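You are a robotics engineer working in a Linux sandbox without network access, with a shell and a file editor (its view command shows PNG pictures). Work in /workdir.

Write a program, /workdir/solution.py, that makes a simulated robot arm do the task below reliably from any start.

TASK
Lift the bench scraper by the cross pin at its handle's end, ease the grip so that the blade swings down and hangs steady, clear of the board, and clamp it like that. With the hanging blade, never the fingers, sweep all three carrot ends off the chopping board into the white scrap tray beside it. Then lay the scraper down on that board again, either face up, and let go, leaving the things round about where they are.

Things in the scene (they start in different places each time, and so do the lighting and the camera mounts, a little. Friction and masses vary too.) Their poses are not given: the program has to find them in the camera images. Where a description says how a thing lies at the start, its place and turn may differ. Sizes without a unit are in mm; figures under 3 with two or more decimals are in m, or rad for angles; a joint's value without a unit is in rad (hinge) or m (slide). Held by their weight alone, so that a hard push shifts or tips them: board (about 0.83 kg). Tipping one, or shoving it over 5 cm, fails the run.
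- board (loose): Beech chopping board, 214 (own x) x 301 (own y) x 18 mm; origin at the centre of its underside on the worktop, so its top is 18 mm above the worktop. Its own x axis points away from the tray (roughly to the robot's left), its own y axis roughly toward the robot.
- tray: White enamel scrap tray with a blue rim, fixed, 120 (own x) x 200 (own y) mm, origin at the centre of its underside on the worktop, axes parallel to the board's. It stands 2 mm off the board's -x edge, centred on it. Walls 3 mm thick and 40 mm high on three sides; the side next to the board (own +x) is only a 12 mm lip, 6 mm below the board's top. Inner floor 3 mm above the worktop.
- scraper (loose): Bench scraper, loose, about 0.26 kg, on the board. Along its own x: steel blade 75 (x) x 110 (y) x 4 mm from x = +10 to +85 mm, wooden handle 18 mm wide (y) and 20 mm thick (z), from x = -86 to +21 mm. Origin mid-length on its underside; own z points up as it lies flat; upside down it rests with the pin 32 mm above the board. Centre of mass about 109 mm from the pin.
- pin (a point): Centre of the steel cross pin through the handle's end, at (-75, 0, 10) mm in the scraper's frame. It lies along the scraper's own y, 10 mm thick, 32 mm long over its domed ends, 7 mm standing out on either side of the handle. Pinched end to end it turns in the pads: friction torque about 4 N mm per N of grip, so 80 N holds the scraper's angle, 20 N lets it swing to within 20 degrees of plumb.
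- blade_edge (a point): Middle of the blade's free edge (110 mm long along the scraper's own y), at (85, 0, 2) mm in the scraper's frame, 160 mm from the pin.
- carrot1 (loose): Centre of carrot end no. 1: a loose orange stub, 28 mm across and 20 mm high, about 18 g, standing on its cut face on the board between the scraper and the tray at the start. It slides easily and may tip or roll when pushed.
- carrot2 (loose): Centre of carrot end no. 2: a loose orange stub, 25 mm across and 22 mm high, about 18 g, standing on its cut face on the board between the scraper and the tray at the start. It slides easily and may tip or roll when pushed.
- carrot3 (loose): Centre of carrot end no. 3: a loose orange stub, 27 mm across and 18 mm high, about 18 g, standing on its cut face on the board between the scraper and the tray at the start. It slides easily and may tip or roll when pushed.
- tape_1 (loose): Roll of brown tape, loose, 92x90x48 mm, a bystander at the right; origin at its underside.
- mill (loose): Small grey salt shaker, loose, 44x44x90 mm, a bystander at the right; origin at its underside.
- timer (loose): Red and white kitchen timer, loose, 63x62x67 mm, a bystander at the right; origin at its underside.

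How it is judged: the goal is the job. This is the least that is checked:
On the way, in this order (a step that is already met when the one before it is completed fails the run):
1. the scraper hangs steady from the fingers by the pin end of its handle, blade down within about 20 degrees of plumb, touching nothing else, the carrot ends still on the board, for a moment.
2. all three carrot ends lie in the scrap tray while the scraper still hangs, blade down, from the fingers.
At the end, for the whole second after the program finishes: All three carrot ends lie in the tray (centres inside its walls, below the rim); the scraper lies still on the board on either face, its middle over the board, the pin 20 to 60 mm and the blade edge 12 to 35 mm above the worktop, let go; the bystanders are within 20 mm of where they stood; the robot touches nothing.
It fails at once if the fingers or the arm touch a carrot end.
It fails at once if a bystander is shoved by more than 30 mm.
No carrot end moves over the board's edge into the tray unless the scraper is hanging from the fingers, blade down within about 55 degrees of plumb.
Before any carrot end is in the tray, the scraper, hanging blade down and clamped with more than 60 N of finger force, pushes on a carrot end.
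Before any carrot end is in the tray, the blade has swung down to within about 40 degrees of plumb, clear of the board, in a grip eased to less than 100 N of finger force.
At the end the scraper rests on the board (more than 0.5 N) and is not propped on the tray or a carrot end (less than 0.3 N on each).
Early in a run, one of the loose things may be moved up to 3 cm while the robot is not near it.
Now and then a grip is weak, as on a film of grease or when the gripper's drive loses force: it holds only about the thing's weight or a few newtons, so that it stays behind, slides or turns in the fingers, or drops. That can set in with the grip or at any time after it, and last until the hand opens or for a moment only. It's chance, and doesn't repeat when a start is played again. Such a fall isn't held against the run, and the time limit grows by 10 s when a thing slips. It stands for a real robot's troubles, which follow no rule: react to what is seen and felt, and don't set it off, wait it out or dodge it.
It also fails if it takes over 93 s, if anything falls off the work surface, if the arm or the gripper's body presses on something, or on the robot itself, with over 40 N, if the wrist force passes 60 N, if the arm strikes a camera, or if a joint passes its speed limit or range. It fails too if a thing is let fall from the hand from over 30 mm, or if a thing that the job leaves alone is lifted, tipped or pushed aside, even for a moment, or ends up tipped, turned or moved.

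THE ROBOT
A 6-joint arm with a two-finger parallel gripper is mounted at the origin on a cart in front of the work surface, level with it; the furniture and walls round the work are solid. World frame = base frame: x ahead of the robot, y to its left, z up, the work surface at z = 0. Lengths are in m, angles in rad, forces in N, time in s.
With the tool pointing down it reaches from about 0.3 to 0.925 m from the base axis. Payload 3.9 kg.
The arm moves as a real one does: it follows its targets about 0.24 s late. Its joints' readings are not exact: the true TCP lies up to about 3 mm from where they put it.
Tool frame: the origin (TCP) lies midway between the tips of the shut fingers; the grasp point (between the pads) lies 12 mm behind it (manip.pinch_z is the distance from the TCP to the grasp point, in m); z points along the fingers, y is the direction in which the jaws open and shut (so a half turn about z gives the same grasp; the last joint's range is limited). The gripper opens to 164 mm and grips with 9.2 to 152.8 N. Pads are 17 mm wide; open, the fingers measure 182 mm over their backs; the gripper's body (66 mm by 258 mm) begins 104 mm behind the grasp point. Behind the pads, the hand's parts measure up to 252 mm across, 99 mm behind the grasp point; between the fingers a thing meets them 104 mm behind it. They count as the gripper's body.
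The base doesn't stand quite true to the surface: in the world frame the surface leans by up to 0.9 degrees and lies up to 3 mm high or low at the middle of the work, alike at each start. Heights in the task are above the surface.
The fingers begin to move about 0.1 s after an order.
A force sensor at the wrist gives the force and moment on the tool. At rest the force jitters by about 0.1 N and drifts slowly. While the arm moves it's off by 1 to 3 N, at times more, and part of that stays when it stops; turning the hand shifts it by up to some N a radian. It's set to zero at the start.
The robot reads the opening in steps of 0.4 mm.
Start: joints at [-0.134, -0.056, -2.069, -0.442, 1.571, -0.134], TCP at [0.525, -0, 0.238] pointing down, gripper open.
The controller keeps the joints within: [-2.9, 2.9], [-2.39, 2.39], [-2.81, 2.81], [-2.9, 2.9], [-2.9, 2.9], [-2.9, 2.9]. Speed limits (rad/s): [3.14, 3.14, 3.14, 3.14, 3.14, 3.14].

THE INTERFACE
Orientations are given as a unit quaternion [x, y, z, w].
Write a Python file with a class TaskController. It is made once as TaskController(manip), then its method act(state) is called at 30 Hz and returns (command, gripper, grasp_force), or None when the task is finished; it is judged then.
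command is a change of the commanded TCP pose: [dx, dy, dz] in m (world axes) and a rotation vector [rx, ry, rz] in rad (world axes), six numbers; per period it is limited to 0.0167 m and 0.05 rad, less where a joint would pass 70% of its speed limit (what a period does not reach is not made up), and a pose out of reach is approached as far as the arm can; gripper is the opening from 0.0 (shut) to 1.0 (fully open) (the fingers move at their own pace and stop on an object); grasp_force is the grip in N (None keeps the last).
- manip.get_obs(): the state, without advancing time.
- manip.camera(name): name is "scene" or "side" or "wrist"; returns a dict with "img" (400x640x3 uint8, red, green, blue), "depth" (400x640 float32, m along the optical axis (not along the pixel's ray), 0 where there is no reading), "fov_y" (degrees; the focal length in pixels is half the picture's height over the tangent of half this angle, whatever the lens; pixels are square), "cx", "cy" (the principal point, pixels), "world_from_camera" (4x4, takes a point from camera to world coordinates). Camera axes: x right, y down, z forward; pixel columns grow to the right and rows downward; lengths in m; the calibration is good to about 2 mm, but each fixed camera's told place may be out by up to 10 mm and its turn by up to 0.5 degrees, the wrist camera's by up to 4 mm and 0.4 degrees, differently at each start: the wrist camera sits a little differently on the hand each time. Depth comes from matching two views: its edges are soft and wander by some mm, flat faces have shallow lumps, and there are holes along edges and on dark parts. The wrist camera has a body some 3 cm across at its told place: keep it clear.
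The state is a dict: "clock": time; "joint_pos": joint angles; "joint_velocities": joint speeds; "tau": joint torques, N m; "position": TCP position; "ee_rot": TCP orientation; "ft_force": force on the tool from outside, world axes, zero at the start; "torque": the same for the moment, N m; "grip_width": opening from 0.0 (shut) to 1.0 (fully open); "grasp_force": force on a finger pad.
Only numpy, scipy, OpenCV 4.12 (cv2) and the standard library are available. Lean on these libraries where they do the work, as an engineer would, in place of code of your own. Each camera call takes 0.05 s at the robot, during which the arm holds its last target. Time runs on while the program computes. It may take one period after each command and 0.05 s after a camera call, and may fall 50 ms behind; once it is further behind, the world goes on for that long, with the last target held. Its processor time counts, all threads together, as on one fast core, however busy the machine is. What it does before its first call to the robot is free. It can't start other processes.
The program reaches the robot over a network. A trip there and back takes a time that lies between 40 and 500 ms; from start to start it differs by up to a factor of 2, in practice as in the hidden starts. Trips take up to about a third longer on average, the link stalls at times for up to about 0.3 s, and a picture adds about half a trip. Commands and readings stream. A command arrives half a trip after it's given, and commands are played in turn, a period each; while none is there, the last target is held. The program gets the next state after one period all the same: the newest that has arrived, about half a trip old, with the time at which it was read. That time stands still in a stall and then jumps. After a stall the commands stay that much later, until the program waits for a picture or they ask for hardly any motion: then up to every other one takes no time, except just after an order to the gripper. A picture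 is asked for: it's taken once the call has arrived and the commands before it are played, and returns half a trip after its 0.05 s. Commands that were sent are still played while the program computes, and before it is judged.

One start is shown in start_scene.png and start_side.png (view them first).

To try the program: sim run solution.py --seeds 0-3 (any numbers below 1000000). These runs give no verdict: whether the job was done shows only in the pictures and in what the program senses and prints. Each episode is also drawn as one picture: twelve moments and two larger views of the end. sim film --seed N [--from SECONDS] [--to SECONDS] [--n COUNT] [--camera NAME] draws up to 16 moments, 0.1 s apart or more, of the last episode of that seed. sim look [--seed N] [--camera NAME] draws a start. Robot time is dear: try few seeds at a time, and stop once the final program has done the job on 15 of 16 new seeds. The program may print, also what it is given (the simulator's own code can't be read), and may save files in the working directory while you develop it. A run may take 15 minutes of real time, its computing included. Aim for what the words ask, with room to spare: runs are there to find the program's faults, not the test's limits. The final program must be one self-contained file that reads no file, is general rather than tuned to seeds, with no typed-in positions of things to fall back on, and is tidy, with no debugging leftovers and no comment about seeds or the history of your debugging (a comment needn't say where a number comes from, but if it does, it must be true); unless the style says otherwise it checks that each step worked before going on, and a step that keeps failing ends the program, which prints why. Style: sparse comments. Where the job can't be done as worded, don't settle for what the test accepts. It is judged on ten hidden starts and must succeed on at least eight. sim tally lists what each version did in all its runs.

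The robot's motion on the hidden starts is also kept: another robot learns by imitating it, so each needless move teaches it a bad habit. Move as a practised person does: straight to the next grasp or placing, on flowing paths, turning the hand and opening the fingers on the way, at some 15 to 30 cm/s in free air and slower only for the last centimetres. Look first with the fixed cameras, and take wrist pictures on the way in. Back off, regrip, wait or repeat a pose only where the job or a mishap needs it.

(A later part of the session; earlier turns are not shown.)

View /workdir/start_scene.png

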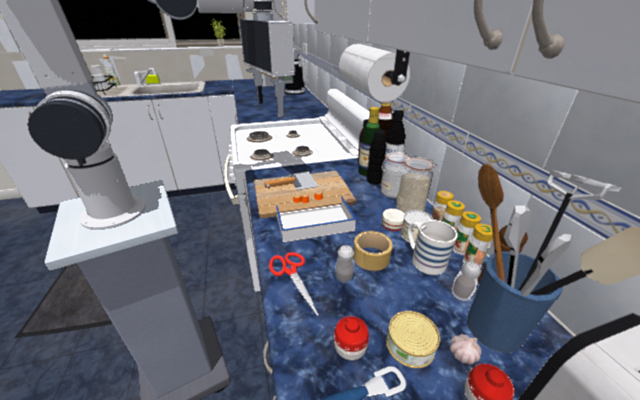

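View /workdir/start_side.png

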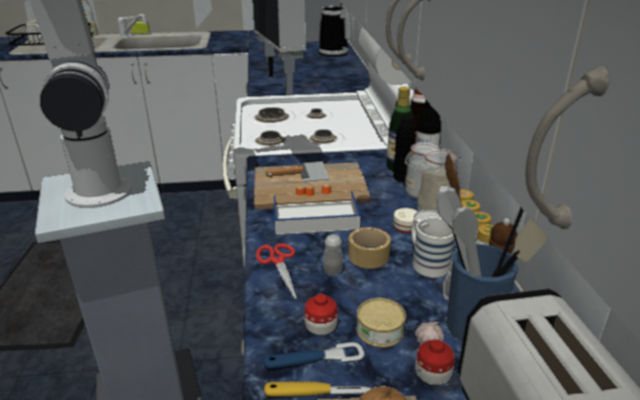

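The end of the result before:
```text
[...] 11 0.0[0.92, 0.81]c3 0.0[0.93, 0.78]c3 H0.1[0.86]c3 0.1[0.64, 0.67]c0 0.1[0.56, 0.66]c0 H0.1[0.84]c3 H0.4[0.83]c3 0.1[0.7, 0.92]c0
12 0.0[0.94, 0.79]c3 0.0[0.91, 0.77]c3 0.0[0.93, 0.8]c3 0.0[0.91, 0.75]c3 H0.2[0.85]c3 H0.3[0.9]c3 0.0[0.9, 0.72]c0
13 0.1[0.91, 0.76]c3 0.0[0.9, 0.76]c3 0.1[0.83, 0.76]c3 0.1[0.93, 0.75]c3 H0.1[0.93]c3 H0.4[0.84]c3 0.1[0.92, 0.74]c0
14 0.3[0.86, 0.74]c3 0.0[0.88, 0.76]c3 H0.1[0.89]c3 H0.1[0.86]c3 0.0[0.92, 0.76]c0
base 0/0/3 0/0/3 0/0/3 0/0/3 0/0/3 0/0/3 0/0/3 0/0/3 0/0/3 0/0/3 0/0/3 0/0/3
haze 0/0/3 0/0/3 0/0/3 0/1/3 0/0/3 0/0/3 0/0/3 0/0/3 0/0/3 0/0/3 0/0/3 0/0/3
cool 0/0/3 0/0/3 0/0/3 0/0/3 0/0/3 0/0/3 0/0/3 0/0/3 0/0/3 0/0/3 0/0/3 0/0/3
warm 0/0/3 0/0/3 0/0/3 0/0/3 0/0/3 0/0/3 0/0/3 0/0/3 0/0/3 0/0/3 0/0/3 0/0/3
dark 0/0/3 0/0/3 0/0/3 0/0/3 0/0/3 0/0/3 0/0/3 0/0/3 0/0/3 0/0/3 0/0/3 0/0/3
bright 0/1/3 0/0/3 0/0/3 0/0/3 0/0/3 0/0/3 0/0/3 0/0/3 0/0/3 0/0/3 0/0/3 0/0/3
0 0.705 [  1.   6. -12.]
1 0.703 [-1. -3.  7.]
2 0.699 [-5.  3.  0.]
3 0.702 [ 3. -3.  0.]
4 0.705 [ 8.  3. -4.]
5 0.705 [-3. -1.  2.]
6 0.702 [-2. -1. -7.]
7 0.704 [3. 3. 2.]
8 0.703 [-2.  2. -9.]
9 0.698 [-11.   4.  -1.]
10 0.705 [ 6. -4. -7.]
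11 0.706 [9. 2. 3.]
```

```bash
cd /workdir; sed -n '1,70p' solution.py; sed -n '/^class TaskController/,$p' solution.py; awk 'length>110{print FILENAME": "FNR": "length}' solution.py; wc -l solution.py
```

```bash
cd /workdir; sim run dev.py --seeds 20-27 | grep -v drawn
```

```text
"""Sweep three carrot ends into the scrap tray with a bench scraper hung by its pin.

A hand pose is [x, y, z, yaw, tilt, roll]: the place of the pin between the pads, the heading of
the tool's x axis, the lean of the hand toward that heading, and the slope of the jaw axis.
"""
import itertools

import cv2
import numpy as np
from scipy import fft, ndimage
from scipy.optimize import least_squares
from scipy.spatial.transform import Rotation

cv2.setNumThreads(1)

DT = 1 / 30
UP = np.array([0.0, 0.0, 1.0])

BOARD = np.array([[-0.107, -0.1505, -0.018], [0.107, 0.1505, 0.0]])  # origin on its top
TRAY_X = (-0.226, -0.112)  # inside the walls, in the board's frame
TRAY_Y = 0.097
BLADE = np.array([[0.085, -0.055, -0.010], [0.160, 0.055, -0.006]])  # origin at the pin
EDGE = np.array([0.160, 0.0, -0.008])
BLADE_FACE = np.array([(x, y, EDGE[2]) for x in np.linspace(0.122, 0.154, 6)
                       for y in np.linspace(-0.045, 0.045, 10)])
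HANDLE = np.array([[-0.011, 0.0, 0.0], [0.096, 0.0, 0.0]])
HANDLE_AXIS = np.outer(np.linspace(0.005, 0.075, 15), [1, 0, 0])
OUTLINE_SAMPLES = 20
PIN_REST = {1: 0.010, -1: 0.032}  # pin above the board, face up and face down
CARROT_RADIUS = 0.014

REACH = 0.925
FULL_OPENING = 0.164
FINGERTIPS = np.array([[0.0070, -0.082, -0.0012], [0.0070, 0.082, -0.0012]])  # visible corners
HAND_BOXES = (  # centre and half size in the tool frame: body, camera, wrist
    ((0.0, 0.0, -0.188), (0.033, 0.129, 0.078)),
    ((0.070, 0.016, -0.235), (0.025, 0.025, 0.025)),
    ((0.0, 0.0, -0.345), (0.047, 0.047, 0.080)),
)
YAW_RANGE = (-3.3, 2.2)

PIN_DEPTH = 0.0075  # pin behind the fingertips
APPROACH_OPENINGS = (0.058, 0.048, 0.041)
ON_PIN = (0.024, 0.035)  # opening with the pin between the pads, which yield a little
EMPTY = 0.009
CLAMP, FIRM, EASED = 130.0, 85.0, 10.0
FAST, SWEEP, SLOW, TURN = 0.26, 0.09, 0.045, 1.15
HOVER = 0.065
HANG_HEIGHT = 0.2  # pin above the board
HANG_TILT = np.radians(50)
TRAIL = np.radians(8)  # how far friction drags the eased blade behind plumb as the hand leans
BLADE_GAP, CARRY_GAP = 0.006, 0.036
LAY_ANGLES = np.radians([10, 40])  # clamped through these, eased beyond
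CLEARANCE = 0.022
DETOURS = np.arange(0, 0.13, 0.015)  # toward the robot, away from the wall
FORCE_LIMIT = 25.0
ATTEMPTS = 5


class Mishap(Exception):
    """A step went wrong in a way that a fresh grasp can mend."""


class GiveUp(Exception):
    """The job cannot go on."""


# ---------------------------------------------------------------- geometry

def frame(rotation, origin):
class TaskController:
    def __init__(self, manip):
        self.board_matcher = Matcher(
            [[(-0.107, 0.107, -0.1505, 0.1505, 3.9), (-0.127, 0.127, -0.1705, 0.1705, -3.0)]],
            np.radians(np.arange(0, 180, 2)))
        self.scraper_matcher = Matcher(
            [[(-0.086, 0.021, -0.009, 0.009, 1.5), (-0.096, 0.021, -0.027, 0.027, -0.9)],
             [(0.010, 0.085, -0.055, 0.055, 1.2), (-0.002, 0.097, -0.067, 0.067, -0.8)]],
            np.radians(np.arange(0, 360, 5)))
        self.manip = manip
        self.state = self.hand = None
        self.opening, self.release, self.force = FULL_OPENING, APPROACH_OPENINGS[0], CLAMP
        self.shift = self.scene_shift = self.pads_from_camera = None
        self.board = self.tray = None  # the tray's frame is the board's as first seen
        self.obstacles = self.scraper = self.cloud = None
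        self.carrots = np.empty((0, 3))
        self.in_pads = None  # the scraper's pose in the pads while it is held
        self.side = 1  # which face of the hanging blade is toward the wrist camera
        self.swept = False
        self.steps = self.run()

    def act(self, state):
        self.state = state
        try:
            return next(self.steps, None)
        except (GiveUp, Mishap) as reason:
            print("giving up:", reason)
            return None

    def run(self):
        self.survey()
        for _ in range(ATTEMPTS):
            try:
                yield from self.grasp()
                yield from self.hang()
                if not self.swept:
                    yield from self.sweep()
                yield from self.lay_down()
            except Mishap as mishap:
                print(f"{self.state['clock']:.1f} s: {mishap}")
                yield from self.recover()
            yield from self.let_go()
            if self.swept and self.lies_on_board():
                print(f"finished: {in_tray(self.carrots).sum()} carrot ends seen in the tray, "
                      "the scraper lies on the board")
                return
        raise GiveUp(f"the job was not done after {ATTEMPTS} grasps")

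    # Motion

    @property
    def width(self):
        return self.state["grip_width"] * FULL_OPENING

    def clamped(self):
        return self.state["grasp_force"] > FIRM

    def measured_hand(self):
        rotation = Rotation.from_quat(self.state["ee_rot"]).as_matrix()
        yaw, roll, tilt = Rotation.from_matrix(rotation * [1, -1, -1]).as_euler("ZXY")
        if self.hand is not None:
            yaw = self.hand[3] + wrap(yaw - self.hand[3])
        return np.r_[self.state["position"] - PIN_DEPTH * rotation[:, 2], yaw, tilt, roll]

    def command(self, hand):
        old, new = tool_frame(self.hand), tool_frame(hand)
        self.hand = hand
        rotation = Rotation.from_matrix(new[:3, :3] @ old[:3, :3].T).as_rotvec()
        return np.r_[new[:3, 3] - old[:3, 3], rotation], self.opening / FULL_OPENING, self.force

    def follow(self, path, forces=None, watch=True):
        for k, hand in enumerate(path):
            if forces is not None:
                self.force = float(forces[k])
            yield self.command(hand)
            if watch:
                self.watch()

    def move(self, *legs, watch=True):
        yield from self.follow(timed(self.hand, *legs), watch=watch)

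    def pause(self, seconds, watch=True):
        yield from self.follow([self.hand] * round(seconds / DT), watch=watch)

    def wait_for(self, condition, seconds, watch=True):
        for _ in range(round(seconds / DT)):
            if condition():
                return True
            yield from self.pause(DT, watch)
        return False

    def pressing(self):
        return np.linalg.norm(self.state["ft_force"]) > FORCE_LIMIT

    def watch(self):
        if self.pressing():
            raise Mishap("the hand is pressing on something")
        if self.in_pads is not None and self.width < EMPTY:
            raise Mishap("the scraper slipped out of the fingers")

    # Looking

    def look(self):
        return View(self.manip.camera("wrist"), self.shift)

    def survey(self):
        self.hand = self.measured_hand()
        scene = View(self.manip.camera("scene"))
        shot = self.manip.camera("wrist")
        self.shift = camera_shift(shot, tool_frame(self.hand))
        view = View(shot, self.shift)
        self.pads_from_camera = np.linalg.inv(view.pose) @ pad_frame(self.hand)
        rough, closer = spot_board(scene, self.board_matcher), spot_board(view, self.board_matcher)
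        guess = rough if closer is None else closer
        self.board = self.tray = None if guess is None else fit_board(view, guess)
        if self.board is None:
            raise GiveUp("the board was not found")
        error = np.zeros(3) if rough is None else np.clip((self.board - rough)[:3, 3], -0.015, 0.015)
        self.scene_shift = error @ scene.pose[:3, :3]
        self.obstacles = find_obstacles(scene, self.board, np.hypot(*self.hand[:2]) + 0.11) + error
        self.see_lying(view)

    def see_lying(self, view):
        self.scraper = find_scraper(view, self.board, self.scraper_matcher)
        if self.scraper is not None:
            self.cloud = view.points[view.valid & (np.abs(view.points[..., 0] - self.scraper[0, 3]) < 0.06)]
            carrots = find_carrots(view, self.tray, self.scraper)
            if len(carrots) >= len(self.carrots):
                self.carrots = carrots

    def see_hanging(self):
        view = self.look()
        pads = view.pose @ self.pads_from_camera
        self.scraper = find_held_scraper(view, pads, self.side)
        if self.scraper is None:
            raise Mishap("the blade is not to be seen below the fingers")
        self.in_pads = np.linalg.inv(pads) @ self.scraper
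        carrots = find_carrots(view, self.tray, self.scraper)
        if len(carrots) < 3:
            scene = View(self.manip.camera("scene"), self.scene_shift)
            more = [c for c in find_carrots(scene, self.tray, self.scraper)
                    if (np.linalg.norm((carrots - c)[:, :2], axis=1) > 0.02).all()]
            carrots = np.vstack([carrots, *more])[:3]
        if len(carrots):
            self.carrots = carrots

    def waiting(self):
        return self.carrots[~in_tray(self.carrots)]

    def lies_on_board(self):
        if self.scraper is None:
            return False
        pin, middle, *corners = local(self.board, apply(self.scraper, [
            [0, 0, 0], [0.075, 0, 0], EDGE + [0, 0.055, 0], EDGE - [0, 0.055, 0]]))
        rest = PIN_REST[1 if self.scraper[2, 2] > 0 else -1]
        return (abs(pin[2] - rest) < 0.006 and (np.abs(middle[:2]) < BOARD[1, :2] - 0.02).all()
                and pin[0] > BOARD[0, 0] + 0.015
                and all(abs(c[2] - 0.002) < 0.006 and c[0] > BOARD[0, 0] for c in corners))

    # Planning

    def over_board(self, x, y, height, skew=0.0, tilt=0.0):
        """A hand pose facing the tray; skew turns it toward the robot."""
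        yaw = wrap(heading(-self.tray[:3, 0])) - skew
        across = [-np.sin(yaw), np.cos(yaw), 0]
        place = apply(self.tray, [x, y, 0])
        place += (height - local(self.board, place)[2]) * UP
        return np.r_[place, yaw, tilt, -self.board[:3, 2] @ across]

    def edge_over_board(self, x, y, height, skew, swing=0.0):
        """The hand pose that puts the clamped blade's edge there, level and swung ahead of plumb."""
        hand = self.over_board(x, y, height, skew)
        along, across = self.in_pads[:3, 0], self.in_pads[:3, 1]
        hand[4] = np.arctan2(along[0], along[2]) - swing
        slope = pad_frame(hand)[:3, :3] @ across * np.sign(-across[1]) @ self.board[:3, 2]
        hand[5] -= np.clip(slope, -0.12, 0.12)
        hand[:3] -= pad_frame(hand)[:3, :3] @ apply(self.in_pads, EDGE)
        return hand

    def nearer(self, hand, distance):
        return hand + np.r_[distance * self.tray[:3, 1], 0, 0, 0]

    def roomy(self, hands_at, choices=DETOURS):
        """The first choice whose poses clear the tall things well, or else the one that does best."""
        best = (-1.0, None)
        for choice in choices:
            room = clearance(self.obstacles, hands_at(choice))
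            if room >= CLEARANCE:
                return choice
            if room > best[0]:
                best = (room, choice)
        if best[0] < 0.003:
            raise GiveUp("there is no room for the hand")
        return best[1]

    def way_to(self, goal):
        bend = raised(goal, max(0.4 * (self.hand[2] - goal[2]), 0))

        def way(detour):
            return bezier(self.hand, self.nearer(self.hand, 1.5 * detour), self.nearer(bend, 1.5 * detour), goal)

        return way(self.roomy(lambda detour: way(detour)[5:-2:2])), FAST

    def grasp_pose(self):
        along, across = self.scraper[:3, 0], self.scraper[:3, 1]
        left = across * np.sign(np.cross(along, across)[2])
        pin = self.scraper[:3, 3].copy()
        height = local(self.board, pin)[2]
        if abs(height - PIN_REST[1]) < 0.003 and self.scraper[2, 2] > 0.999:
            pin[2] += PIN_REST[1] - height
        self.side = 1 if self.scraper[2, 2] > 0 else -1
        yaw = YAW_RANGE[0] + (heading(left) - np.pi / 2 - YAW_RANGE[0]) % (2 * np.pi)
        if yaw > YAW_RANGE[1]:
            yaw, left, self.side = yaw - np.pi, -left, -self.side
        return np.r_[pin, yaw, 0.0, np.clip(left[2], -0.05, 0.05)]

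    def approach_opening(self):
        """The widest opening at which the fingers keep off the carrot ends and have a free way down."""
        pads = pad_frame(self.grasp_pose())
        carrots, cloud = local(pads, apply(self.tray, self.carrots)), local(pads, self.cloud)
        carrots = carrots[carrots[:, 2] < PIN_DEPTH + CARROT_RADIUS + 0.004]
        in_way = np.abs(cloud[(np.abs(cloud[:, 0]) < 0.011) & (cloud[:, 2] < PIN_DEPTH - 0.004), 1])
        blocked = {}
        for opening in APPROACH_OPENINGS:
            gaps = np.maximum(np.abs(carrots[:, :2]) - [0.009, opening / 2 + 0.01], 0)
            if (np.linalg.norm(gaps, axis=1) > CARROT_RADIUS + 0.004).all():
                blocked[opening] = max((np.abs(in_way - opening / 2 - 0.005) < 0.007).sum(), 10)
        if not blocked:
            raise GiveUp("a carrot end lies too close to the pin")
        return min(blocked, key=blocked.get)

    def plan_stroke(self, carrots):
        """Start and end (x, y) of the blade's edge, its skew and its swing, for the most carrot ends."""
        lanes = []
        lane_limit = TRAY_Y - BLADE[1, 1] - 0.008
        for skew, lane in itertools.product(np.radians(np.arange(0, 29, 4)), np.arange(-0.15, 0.12, 0.004)):
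            back, side = np.array([np.cos(skew), -np.sin(skew)]), np.array([np.sin(skew), np.cos(skew)])
            offsets = np.abs(carrots[:, :2] @ side - lane)
            caught = offsets < BLADE[1, 1] - 0.007
            if not caught.any():
                continue
            touched = offsets < BLADE[1, 1] + CARROT_RADIUS + 0.006
            start = lane * side + ((carrots[touched, :2] @ back).max() + CARROT_RADIUS + 0.018) * back
            end = start + (TRAY_X[1] - 0.023 - 0.045 * np.sin(skew) - start[0]) / back[0] * back
            swerve = max(abs(end[1]) - lane_limit, 0)
            end[1] = np.clip(end[1], -lane_limit, lane_limit)
            cost = (3 * (touched & ~caught).sum() + 3 * skew + 100 * swerve
                    + 100 * max(offsets[caught].max() - 0.030, 0))
            lanes.append((caught.sum(), cost, start, end, skew))
        if not lanes:
            raise GiveUp("a carrot end lies where the blade cannot sweep it")
        most = max(lane[0] for lane in lanes)
        strokes = sorted(((cost - 8 * swing, *lane, swing) for count, cost, *lane in lanes if count == most
                          for swing in np.radians([0, -6, -12])), key=lambda stroke: stroke[0])
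        return self.roomy(lambda stroke: [self.edge_over_board(*stroke[0], BLADE_GAP + 0.012, *stroke[2:])],
                          [stroke[1:] for stroke in strokes])

    # Steps

    def grasp(self):
        self.opening, self.force = APPROACH_OPENINGS[0], CLAMP
        for _ in range(3):
            if self.scraper is None:
                yield from self.search()
            above = raised(self.grasp_pose(), HOVER)
            if np.linalg.norm((above - self.hand) * [1, 1, 0.3, 0.1, 0.1, 0]) < 0.02:
                break
            yield from self.move(self.way_to(above))
            view = self.look()
            self.board = level_board(view, self.board)
            self.see_lying(view)
            if self.scraper is not None and np.linalg.norm((self.grasp_pose() - above)[:2]) < 0.04:
                break
        else:
            raise GiveUp("the scraper cannot be made out from close by")
        target = self.grasp_pose()
        self.opening = self.release = self.approach_opening()
        yield from self.move((bezier(self.hand, raised(target, 0.05), raised(target, 0.04),
                                     raised(target, 0.012)), 0.16), ([target], SLOW))
        yield from self.pause(0.13)
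        self.opening = 0.0
        yield from self.wait_for(self.clamped, 2.0)
        if not (self.clamped() and ON_PIN[0] < self.width < ON_PIN[1]):
            raise Mishap(f"no firm grip on the pin ({self.width * 1000:.0f} mm, "
                         f"{self.state['grasp_force']:.0f} N)")
        self.in_pads = np.linalg.inv(pad_frame(self.hand)) @ self.scraper

    def hang(self):
        """Lift the scraper level, ease the grip while turning to the tray, and clamp it hanging.

        The hand leans about the pin so that its long body passes under the wall fittings.
        """
        self.in_pads = held_at(-np.pi / 2 + HANG_TILT - TRAIL, self.side)
        x, y, skew = -0.03, 0.0, 0.0
        if len(self.waiting()):
            (x, y), _, skew, _ = self.plan_stroke(self.waiting())
        lifted = raised(self.hand, 0.01)

        def path(detour):
            goal = self.over_board(x - 0.01, y + 0.01, HANG_HEIGHT, skew, HANG_TILT)
            goal = self.nearer(goal, 0.6 * detour)
            top = raised(lifted, goal[2] - lifted[2]) + (goal - lifted) * [0.3, 0.3, 0, 0.15, 0, 0]
            top = self.nearer(top, detour * abs(np.cos(top[3] - goal[3])))
            lean = self.nearer(np.r_[(top[:3] + goal[:3]) / 2, goal[3], 0, 0], 0.4 * detour)
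            return timed(self.hand, ([lifted], 0.08), (bezier(lifted, raised(lifted, 0.12), top), FAST),
                         (bezier(top, lean, goal), FAST))

        poses = path(self.roomy(lambda detour: path(detour)[:20:-5]))
        poses = np.r_[poses, [poses[-1]] * 18]
        high = np.argmax(poses[:, 2] > poses[-1, 2] - 0.01)
        forces = np.interp((np.arange(len(poses)) - high) * DT, [0, 0.2, 1.6], [CLAMP, 75, EASED])
        yield from self.follow(poses, forces)
        yield from self.pause(0.3)
        self.force = CLAMP
        yield from self.pause(0.3)
        yield from self.check_hold()
        swing = np.degrees(np.arccos(-self.scraper[2, 0]))
        if swing > 19 and not self.swept:
            raise Mishap(f"the blade hangs {swing:.0f} degrees from plumb")

    def check_hold(self):
        self.see_hanging()
        if not (yield from self.wait_for(self.clamped, 0.8)):
            raise Mishap("the fingers do not clamp")
        x, _, z = self.in_pads[:3, 3]
        if self.width < ON_PIN[0] or abs(x) > 0.007 or z > PIN_DEPTH - 0.002:
            raise Mishap("the pin has slid to the edge of the pads")

    def sweep(self):
        for _ in range(6):
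            if not len(self.waiting()):
                self.swept = True
                return
            if (yield from self.stroke()):
                yield from self.pause(0.1)
                self.see_hanging()
            else:
                print(f"{self.state['clock']:.1f} s: the clamp went slack")
                yield from self.pause(0.4)
                yield from self.check_hold()
        raise GiveUp("a carrot end would not go into the tray")

    def stroke(self):
        """One push to the tray; stops short and returns False if the clamp fails on the way in."""
        start, end, *stance = self.plan_stroke(self.waiting())
        down = self.edge_over_board(*start, BLADE_GAP, *stance)
        through = self.edge_over_board(*end, BLADE_GAP, *stance)
        clear = self.edge_over_board(end[0] + 0.04, end[1], CARRY_GAP, *stance)
        way_in = bezier(self.hand, np.r_[down[:2], self.hand[2], down[3:]], raised(down, 0.025), down)
        poses = timed(self.hand, (way_in, 0.15), ([through], SWEEP), ([raised(through, 0.002)], 0.01),
                      ([clear], 0.15))
        contact = np.linalg.norm(poses - (0.7 * down + 0.3 * through), axis=1).argmin()
        for pose in poses[:contact]:
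            if not self.clamped():
                return False
            yield from self.follow([pose])
        yield from self.follow(poses[contact:])
        return True

    def lay_down(self):
        """Lean the blade over, set its edge on the board and lower the eased pin in an arc."""
        x = max([-0.07, *(self.waiting()[:, 0] + CARROT_RADIUS + 0.022)])
        y = np.clip(local(self.tray, self.hand[:3])[1], -0.03, 0.03)
        reach = np.hypot(EDGE[0], EDGE[2])
        gaps = np.linspace(0.012, 0.002, 7) if self.clamped() else np.zeros(7)  # a slack blade is dragged

        def legs(detour):
            lean = [self.edge_over_board(x, y + detour, gap, 0.0, angle)
                    for gap, angle in zip(gaps, np.linspace(*LAY_ANGLES, 7))]
            first = np.arccos(min(local(self.board, lean[-1][:3])[2] / reach, 1))
            last = np.arccos(PIN_REST[self.side] / reach)
            arc = [self.over_board(x + reach * np.sin(angle), y + detour, reach * np.cos(angle),
                                   tilt=lean[-1][4] * (last - angle) / (last - first))
                   for angle in np.linspace(first, last, 16)[1:]]
            bend = np.r_[lean[0][:2], max(self.hand[2] - 0.008, lean[0][2]), lean[0][3:]]
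            bend[:2] += 0.25 * (self.hand - bend)[:2]
            return bezier(self.hand, bend, lean[0], count=8) + lean[1:], arc

        lean, arc = legs(self.roomy(lambda detour: sum(legs(detour), [])[4:20:2], DETOURS[:5]))
        poses = timed(self.hand, (lean, 0.18), (arc[:-2], 0.17), (arc[-2:], SLOW))
        landing = np.argmax(poses[:, 2] < lean[-1][2]) + 3
        yield from self.follow(poses, np.where(np.arange(len(poses)) < landing, CLAMP, EASED))
        yield from self.pause(0.2)

    def let_go(self):
        self.in_pads = None
        self.opening = self.release
        if not (yield from self.wait_for(lambda: self.width > ON_PIN[1] + 0.003, 2.0, watch=False)):
            raise GiveUp("the fingers do not open")
        height = local(self.board, self.hand[:3])[2]
        if height < 0.11:
            yield from self.move(([raised(self.hand, min(HOVER, 0.12 - height))], 0.2), watch=False)
        self.see_lying(self.look())

    def search(self):
        for x in (0.0, -0.12, 0.12):
            yield from self.move(self.way_to(self.over_board(x, 0.11, 0.19, -np.pi / 2)))
            self.see_lying(self.look())
            if self.scraper is not None:
                return
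        raise GiveUp("the scraper was not found")

    def recover(self):
        """Get to where the fingers can open: off what they press on, and with nothing aloft."""
        for _ in range(3):
            if self.pressing():
                yield from self.move(([raised(self.measured_hand(), 0.008)], FAST), watch=False)
            yield from self.pause(0.5, watch=False)
            height = local(self.board, self.hand[:3])[2]
            if self.in_pads is None or self.width < EMPTY or height < PIN_REST[self.side] + 0.015:
                return
            try:
                self.force = CLAMP
                if height < HANG_HEIGHT - 0.01:
                    yield from self.move(self.way_to(raised(self.hand, HANG_HEIGHT - 0.005 - height)))
                self.see_hanging()
                yield from self.lay_down()
                return
            except Mishap as mishap:
                print(f"{self.state['clock']:.1f} s: {mishap}")
        if self.width > EMPTY:
            raise GiveUp("the scraper cannot be set down")
solution.py: 672: 113
894 solution.py
```

```text
seed 20: ran (24.78 s, 0.11 s of it while the program computed)
  peaks (forces smoothed over 0.04 s; joint_speed as a share of its limit): {'wrist_N': 55.85, 'joint_speed': 0.23}
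  printed:
    /workdir/data/r16.pkl
    0.0 look cpu 0.93 pin [36.  79.7 10.3] [0.   0.01 1.  ] pads None car [[-78, -5], [-61, 29], [-66, -37]] boardz 23.4
    1.9 look cpu 0.39 pin [35.3 80.4 10.3] [-0.   -0.01  1.  ] pads None car [[-61, 29], [-79, -6], [-65, -36]] boardz 22.2
    4.1 s: the hand is pressing on something
    6.2 look cpu 0.22 pin [33.  78.5  9.8] [ 0.   -0.01  1.  ] pads None car [[-79, -6], [-61, 29], [-65, -36]] boardz 22.2
    8.4 s: the hand is pressing on something
    10.4 look cpu 0.30 pin [31.1 77.8  9.9] [-0.   -0.01  1.  ] pads None car [[-78, -6], [-61, 29], [-64, -36]] boardz 22.2
    12.5 s: the hand is pressing on something
    14.6 look cpu 0.23 pin [28.9 76.8 10.1] [-0.   -0.01  1.  ] pads None car [[-79, -6], [-61, 28], [-64, -36]] boardz 22.2
    16.8 s: the hand is pressing on something
    18.9 look cpu 0.24 pin [26.7 74.7 10.2] [-0. -0.  1.] pads None car [[-78, -6], [-60, 29], [-65, -35]] boardz 22.2
    20.9 s: the hand is pressing on something
    giving up: the job was not done after 5 grasps
    23.0 look cpu 0.34 pin [26.  71.3 10.4] [-0.   -0.01  1.  ] pads None car [[-79, -6], [-61, 28], [-65, -36]] boardz 22.2
seed 21: ran (16.16 s, 0.14 s of it while the program computed)
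  peaks (forces smoothed over 0.04 s; joint_speed as a share of its limit): {'wrist_N': 5.84, 'joint_speed': 0.35}
  printed:
    /workdir/data/r15.pkl
    0.0 look cpu 0.95 pin [ 80.2 131.6   8.9] [ 0.02 -0.01  1.  ] pads None car [[-81, 32], [-57, -3], [-57, -33]] boardz 19.4
    1.8 look cpu 0.37 pin [ 80.9 132.8  10.5] [ 0.01 -0.01  1.  ] pads None car [[-78, 33], [-54, -2], [-54, -30]] boardz 18.3
    7.4 look cpu 0.25 pin [-33.5  36.9 199.3] [-0.99 -0.   -0.13] pads [ 0.7 -0.4  0.3] car [[-56, -2], [-83, 33], [-58, -32]] boardz 18.3
    10.5 look cpu 0.15 pin [-108.8    1.2  193.2] [-1.    0.01 -0.01] pads [ 0.8 -0.5  0.5] car [[-135, -3], [-131, 34], [-130, -32]] boardz 18.3
    finished: 3 carrot ends seen in the tray, the scraper lies on the board
    14.4 look cpu 0.22 pin [90.5 45.5  9.4] [ 0.   -0.01  1.  ] pads None car [[-135, -3], [-131, 34], [-130, -32]] boardz 18.3
seed 22: ran (16.8 s, 0.09 s of it while the program computed)
  peaks (forces smoothed over 0.04 s; joint_speed as a share of its limit): {'wrist_N': 5.84, 'joint_speed': 0.36}
  printed:
    /workdir/data/r18.pkl
    0.0 look cpu 0.82 pin [55.2 84.5  9.3] [ 0.02 -0.    1.  ] pads None car [[-65, 7], [-68, -42], [-81, 38]] boardz 18.1
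    1.8 look cpu 0.35 pin [55.6 85.9 10.2] [ 0.01 -0.01  1.  ] pads None car [[-66, -40], [-63, 8], [-80, 39]] boardz 17.3
    7.9 look cpu 0.16 pin [-35.1  33.9 199.6] [-1.   0.  -0.1] pads [0.3 0.1 0.5] car [[-68, -41], [-68, 8], [-84, 40]] boardz 17.3
    11.0 look cpu 0.14 pin [-120.    20.7  193.6] [-1.   -0.01 -0.01] pads [ 0.4 -0.3  0.3] car [[-160, -22], [-145, 24], [-129, 60]] boardz 17.3
    finished: 3 carrot ends seen in the tray, the scraper lies on the board
    15.1 look cpu 0.23 pin [90.6 20.6  9.2] [0.01 0.   1.  ] pads None car [[-160, -22], [-145, 24], [-129, 60]] boardz 17.3
seed 23: ran (15.9 s, 0.11 s of it while the program computed)
  peaks (forces smoothed over 0.04 s; joint_speed as a share of its limit): {'wrist_N': 6.32, 'joint_speed': 0.35}
  printed:
    /workdir/data/r17.pkl
    0.0 look cpu 0.93 pin [ 74.5 125.8   9.8] [ 0.01 -0.01  1.  ] pads None car [[-88, -1], [-71, 38], [-65, -36]] boardz 18.2
    1.6 look cpu 0.33 pin [ 76.2 125.8  10.1] [ 0.01 -0.01  1.  ] pads None car [[-85, 0], [-68, 38], [-62, -34]] boardz 16.9
    7.3 look cpu 0.18 pin [-41.2  28.3 199.3] [-0.99 -0.   -0.14] pads [ 0.8 -0.4  0.4] car [[-71, 38], [-86, -1], [-64, -35]] boardz 16.9
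    10.3 look cpu 0.12 pin [-108.     1.3  193.3] [-1.    0.01 -0.03] pads [ 0.8 -0.5  0.7] car [[-130, -2], [-128, 40], [-152, -35]] boardz 16.9
    finished: 3 carrot ends seen in the tray, the scraper lies on the board
    14.2 look cpu 0.29 pin [90.3 31.4 10. ] [-0. -0.  1.] pads None car [[-130, -2], [-128, 40], [-152, -35]] boardz 16.9
seed 24: ran (15.52 s)
  peaks (forces smoothed over 0.04 s; joint_speed as a share of its limit): {'wrist_N': 5.57, 'joint_speed': 0.38}
  printed:
    /workdir/data/r19.pkl
    0.0 look cpu 0.61 pin [ 80.5 109.    9. ] [ 0.02 -0.    1.  ] pads None car [[-64, -24], [-87, 35], [-57, -1]] boardz 15.4
    1.6 look cpu 0.32 pin [ 80.7 109.8  10.6] [0.01 0.   1.  ] pads None car [[-62, -28], [-84, 35], [-55, -2]] boardz 16.1
    7.2 look cpu 0.23 pin [-32.4  36.6 200. ] [-0.99 -0.   -0.11] pads [-0.2 -0.3  0.5] car [[-63, -25], [-88, 35], [-57, 0]] boardz 16.1
    10.1 look cpu 0.19 pin [-108.     5.3  193.4] [-1.    0.02 -0.02] pads [-0.  -0.2  0.3] car [[-130, -5], [-133, -33], [-127, 36]] boardz 16.1
    finished: 3 carrot ends seen in the tray, the scraper lies on the board
    13.9 look cpu 0.25 pin [90.6 19.4  9.9] [0. 0. 1.] pads None car [[-130, -5], [-133, -33], [-127, 36]] boardz 16.1
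seed 25: ran (17.24 s, 0.05 s of it while the program computed)
  peaks (forces smoothed over 0.04 s; joint_speed as a share of its limit): {'wrist_N': 6.24, 'joint_speed': 0.33}
  printed:
    /workdir/data/r20.pkl
    0.0 look cpu 0.67 pin [ 34.6 106.9  10.3] [0.01 0.01 1.  ] pads None car [[-74, 19], [-87, -34], [-79, -3]] boardz 18.3
    1.8 look cpu 0.23 pin [ 33.8 107.8  10. ] [ 0.01 -0.01  1.  ] pads None car [[-76, 11], [-87, -33], [-70, 37]] boardz 17.6
    8.1 look cpu 0.18 pin [-46.7  45.8 201. ] [-0.99  0.   -0.1 ] pads [-1.1 -0.1  0.1] car [[-76, 26], [-92, -32], [-80, 1]] boardz 17.6
    11.1 look cpu 0.18 pin [-111.4   -0.7  191.7] [-1.    0.01 -0.02] pads [ 0.9 -0.3  0.6] car [[-134, 35], [-137, 7], [-135, -31]] boardz 17.6
    finished: 3 carrot ends seen in the tray, the scraper lies on the board
    15.3 look cpu 0.30 pin [90.6 29.   9. ] [0.01 0.01 1.  ] pads None car [[-134, 35], [-137, 7], [-135, -31]] boardz 17.6
seed 26: ran (16.95 s, 0.1 s of it while the program computed)
  peaks (forces smoothed over 0.04 s; joint_speed as a share of its limit): {'wrist_N': 5.92, 'joint_speed': 0.35}
  printed:
    /workdir/data/r21.pkl
    0.0 look cpu 0.84 pin [64.6 89.9  9.8] [0.01 0.   1.  ] pads None car [[-78, -41], [-79, -3], [-81, 38]] boardz 18.6
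    1.8 look cpu 0.35 pin [63.8 90.3 10.1] [ 0.   -0.01  1.  ] pads None car [[-78, -41], [-79, -3], [-80, 39]] boardz 17.5
    7.9 look cpu 0.19 pin [-45.1  48.3 198.9] [-0.99  0.02 -0.12] pads [1.4 0.4 0.4] car [[-81, -41], [-80, -5], [-83, 38]] boardz 17.5
    11.1 look cpu 0.20 pin [-122.6   24.7  193. ] [-1.    0.   -0.03] pads [ 2.1 -0.1  0.5] car [[-163, -23], [-149, 17], [-130, 53]] boardz 17.5
    finished: 3 carrot ends seen in the tray, the scraper lies on the board
    15.2 look cpu 0.31 pin [89.7 38.6  9.1] [0.01 0.01 1.  ] pads None car [[-163, -23], [-149, 17], [-130, 53]] boardz 17.5
seed 27: ran (16.64 s, 0.18 s of it while the program computed)
  peaks (forces smoothed over 0.04 s; joint_speed as a share of its limit): {'wrist_N': 6.12, 'joint_speed': 0.35}
  printed:
    /workdir/data/r22.pkl
    0.0 look cpu 0.70 pin [49.2 92.3 10. ] [ 0.01 -0.01  1.  ] pads None car [[-84, 38], [-62, 1], [-59, -36]] boardz 17.2
    1.8 look cpu 0.31 pin [49.9 93.4  9.8] [ 0.01 -0.01  1.  ] pads None car [[-81, 39], [-60, 2], [-57, -35]] boardz 16.9
    7.8 look cpu 0.20 pin [-33.4  42.9 200.8] [-0.99  0.   -0.1 ] pads [-1.  -0.3  0.2] car [[-62, 3], [-82, 39], [-59, -35]] boardz 16.9
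    10.9 look cpu 0.20 pin [-110.1    1.1  192.1] [-1.    0.01 -0.02] pads [ 0.5 -0.4  0.4] car [[-133, 4], [-134, 39], [-131, -36]] boardz 16.9
    finished: 3 carrot ends seen in the tray, the scraper lies on the board
    14.9 look cpu 0.23 pin [90.3 15.9 10.1] [0. 0. 1.] pads None car [[-133, 4], [-134, 39], [-131, -36]] boardz 16.9
8 run
```

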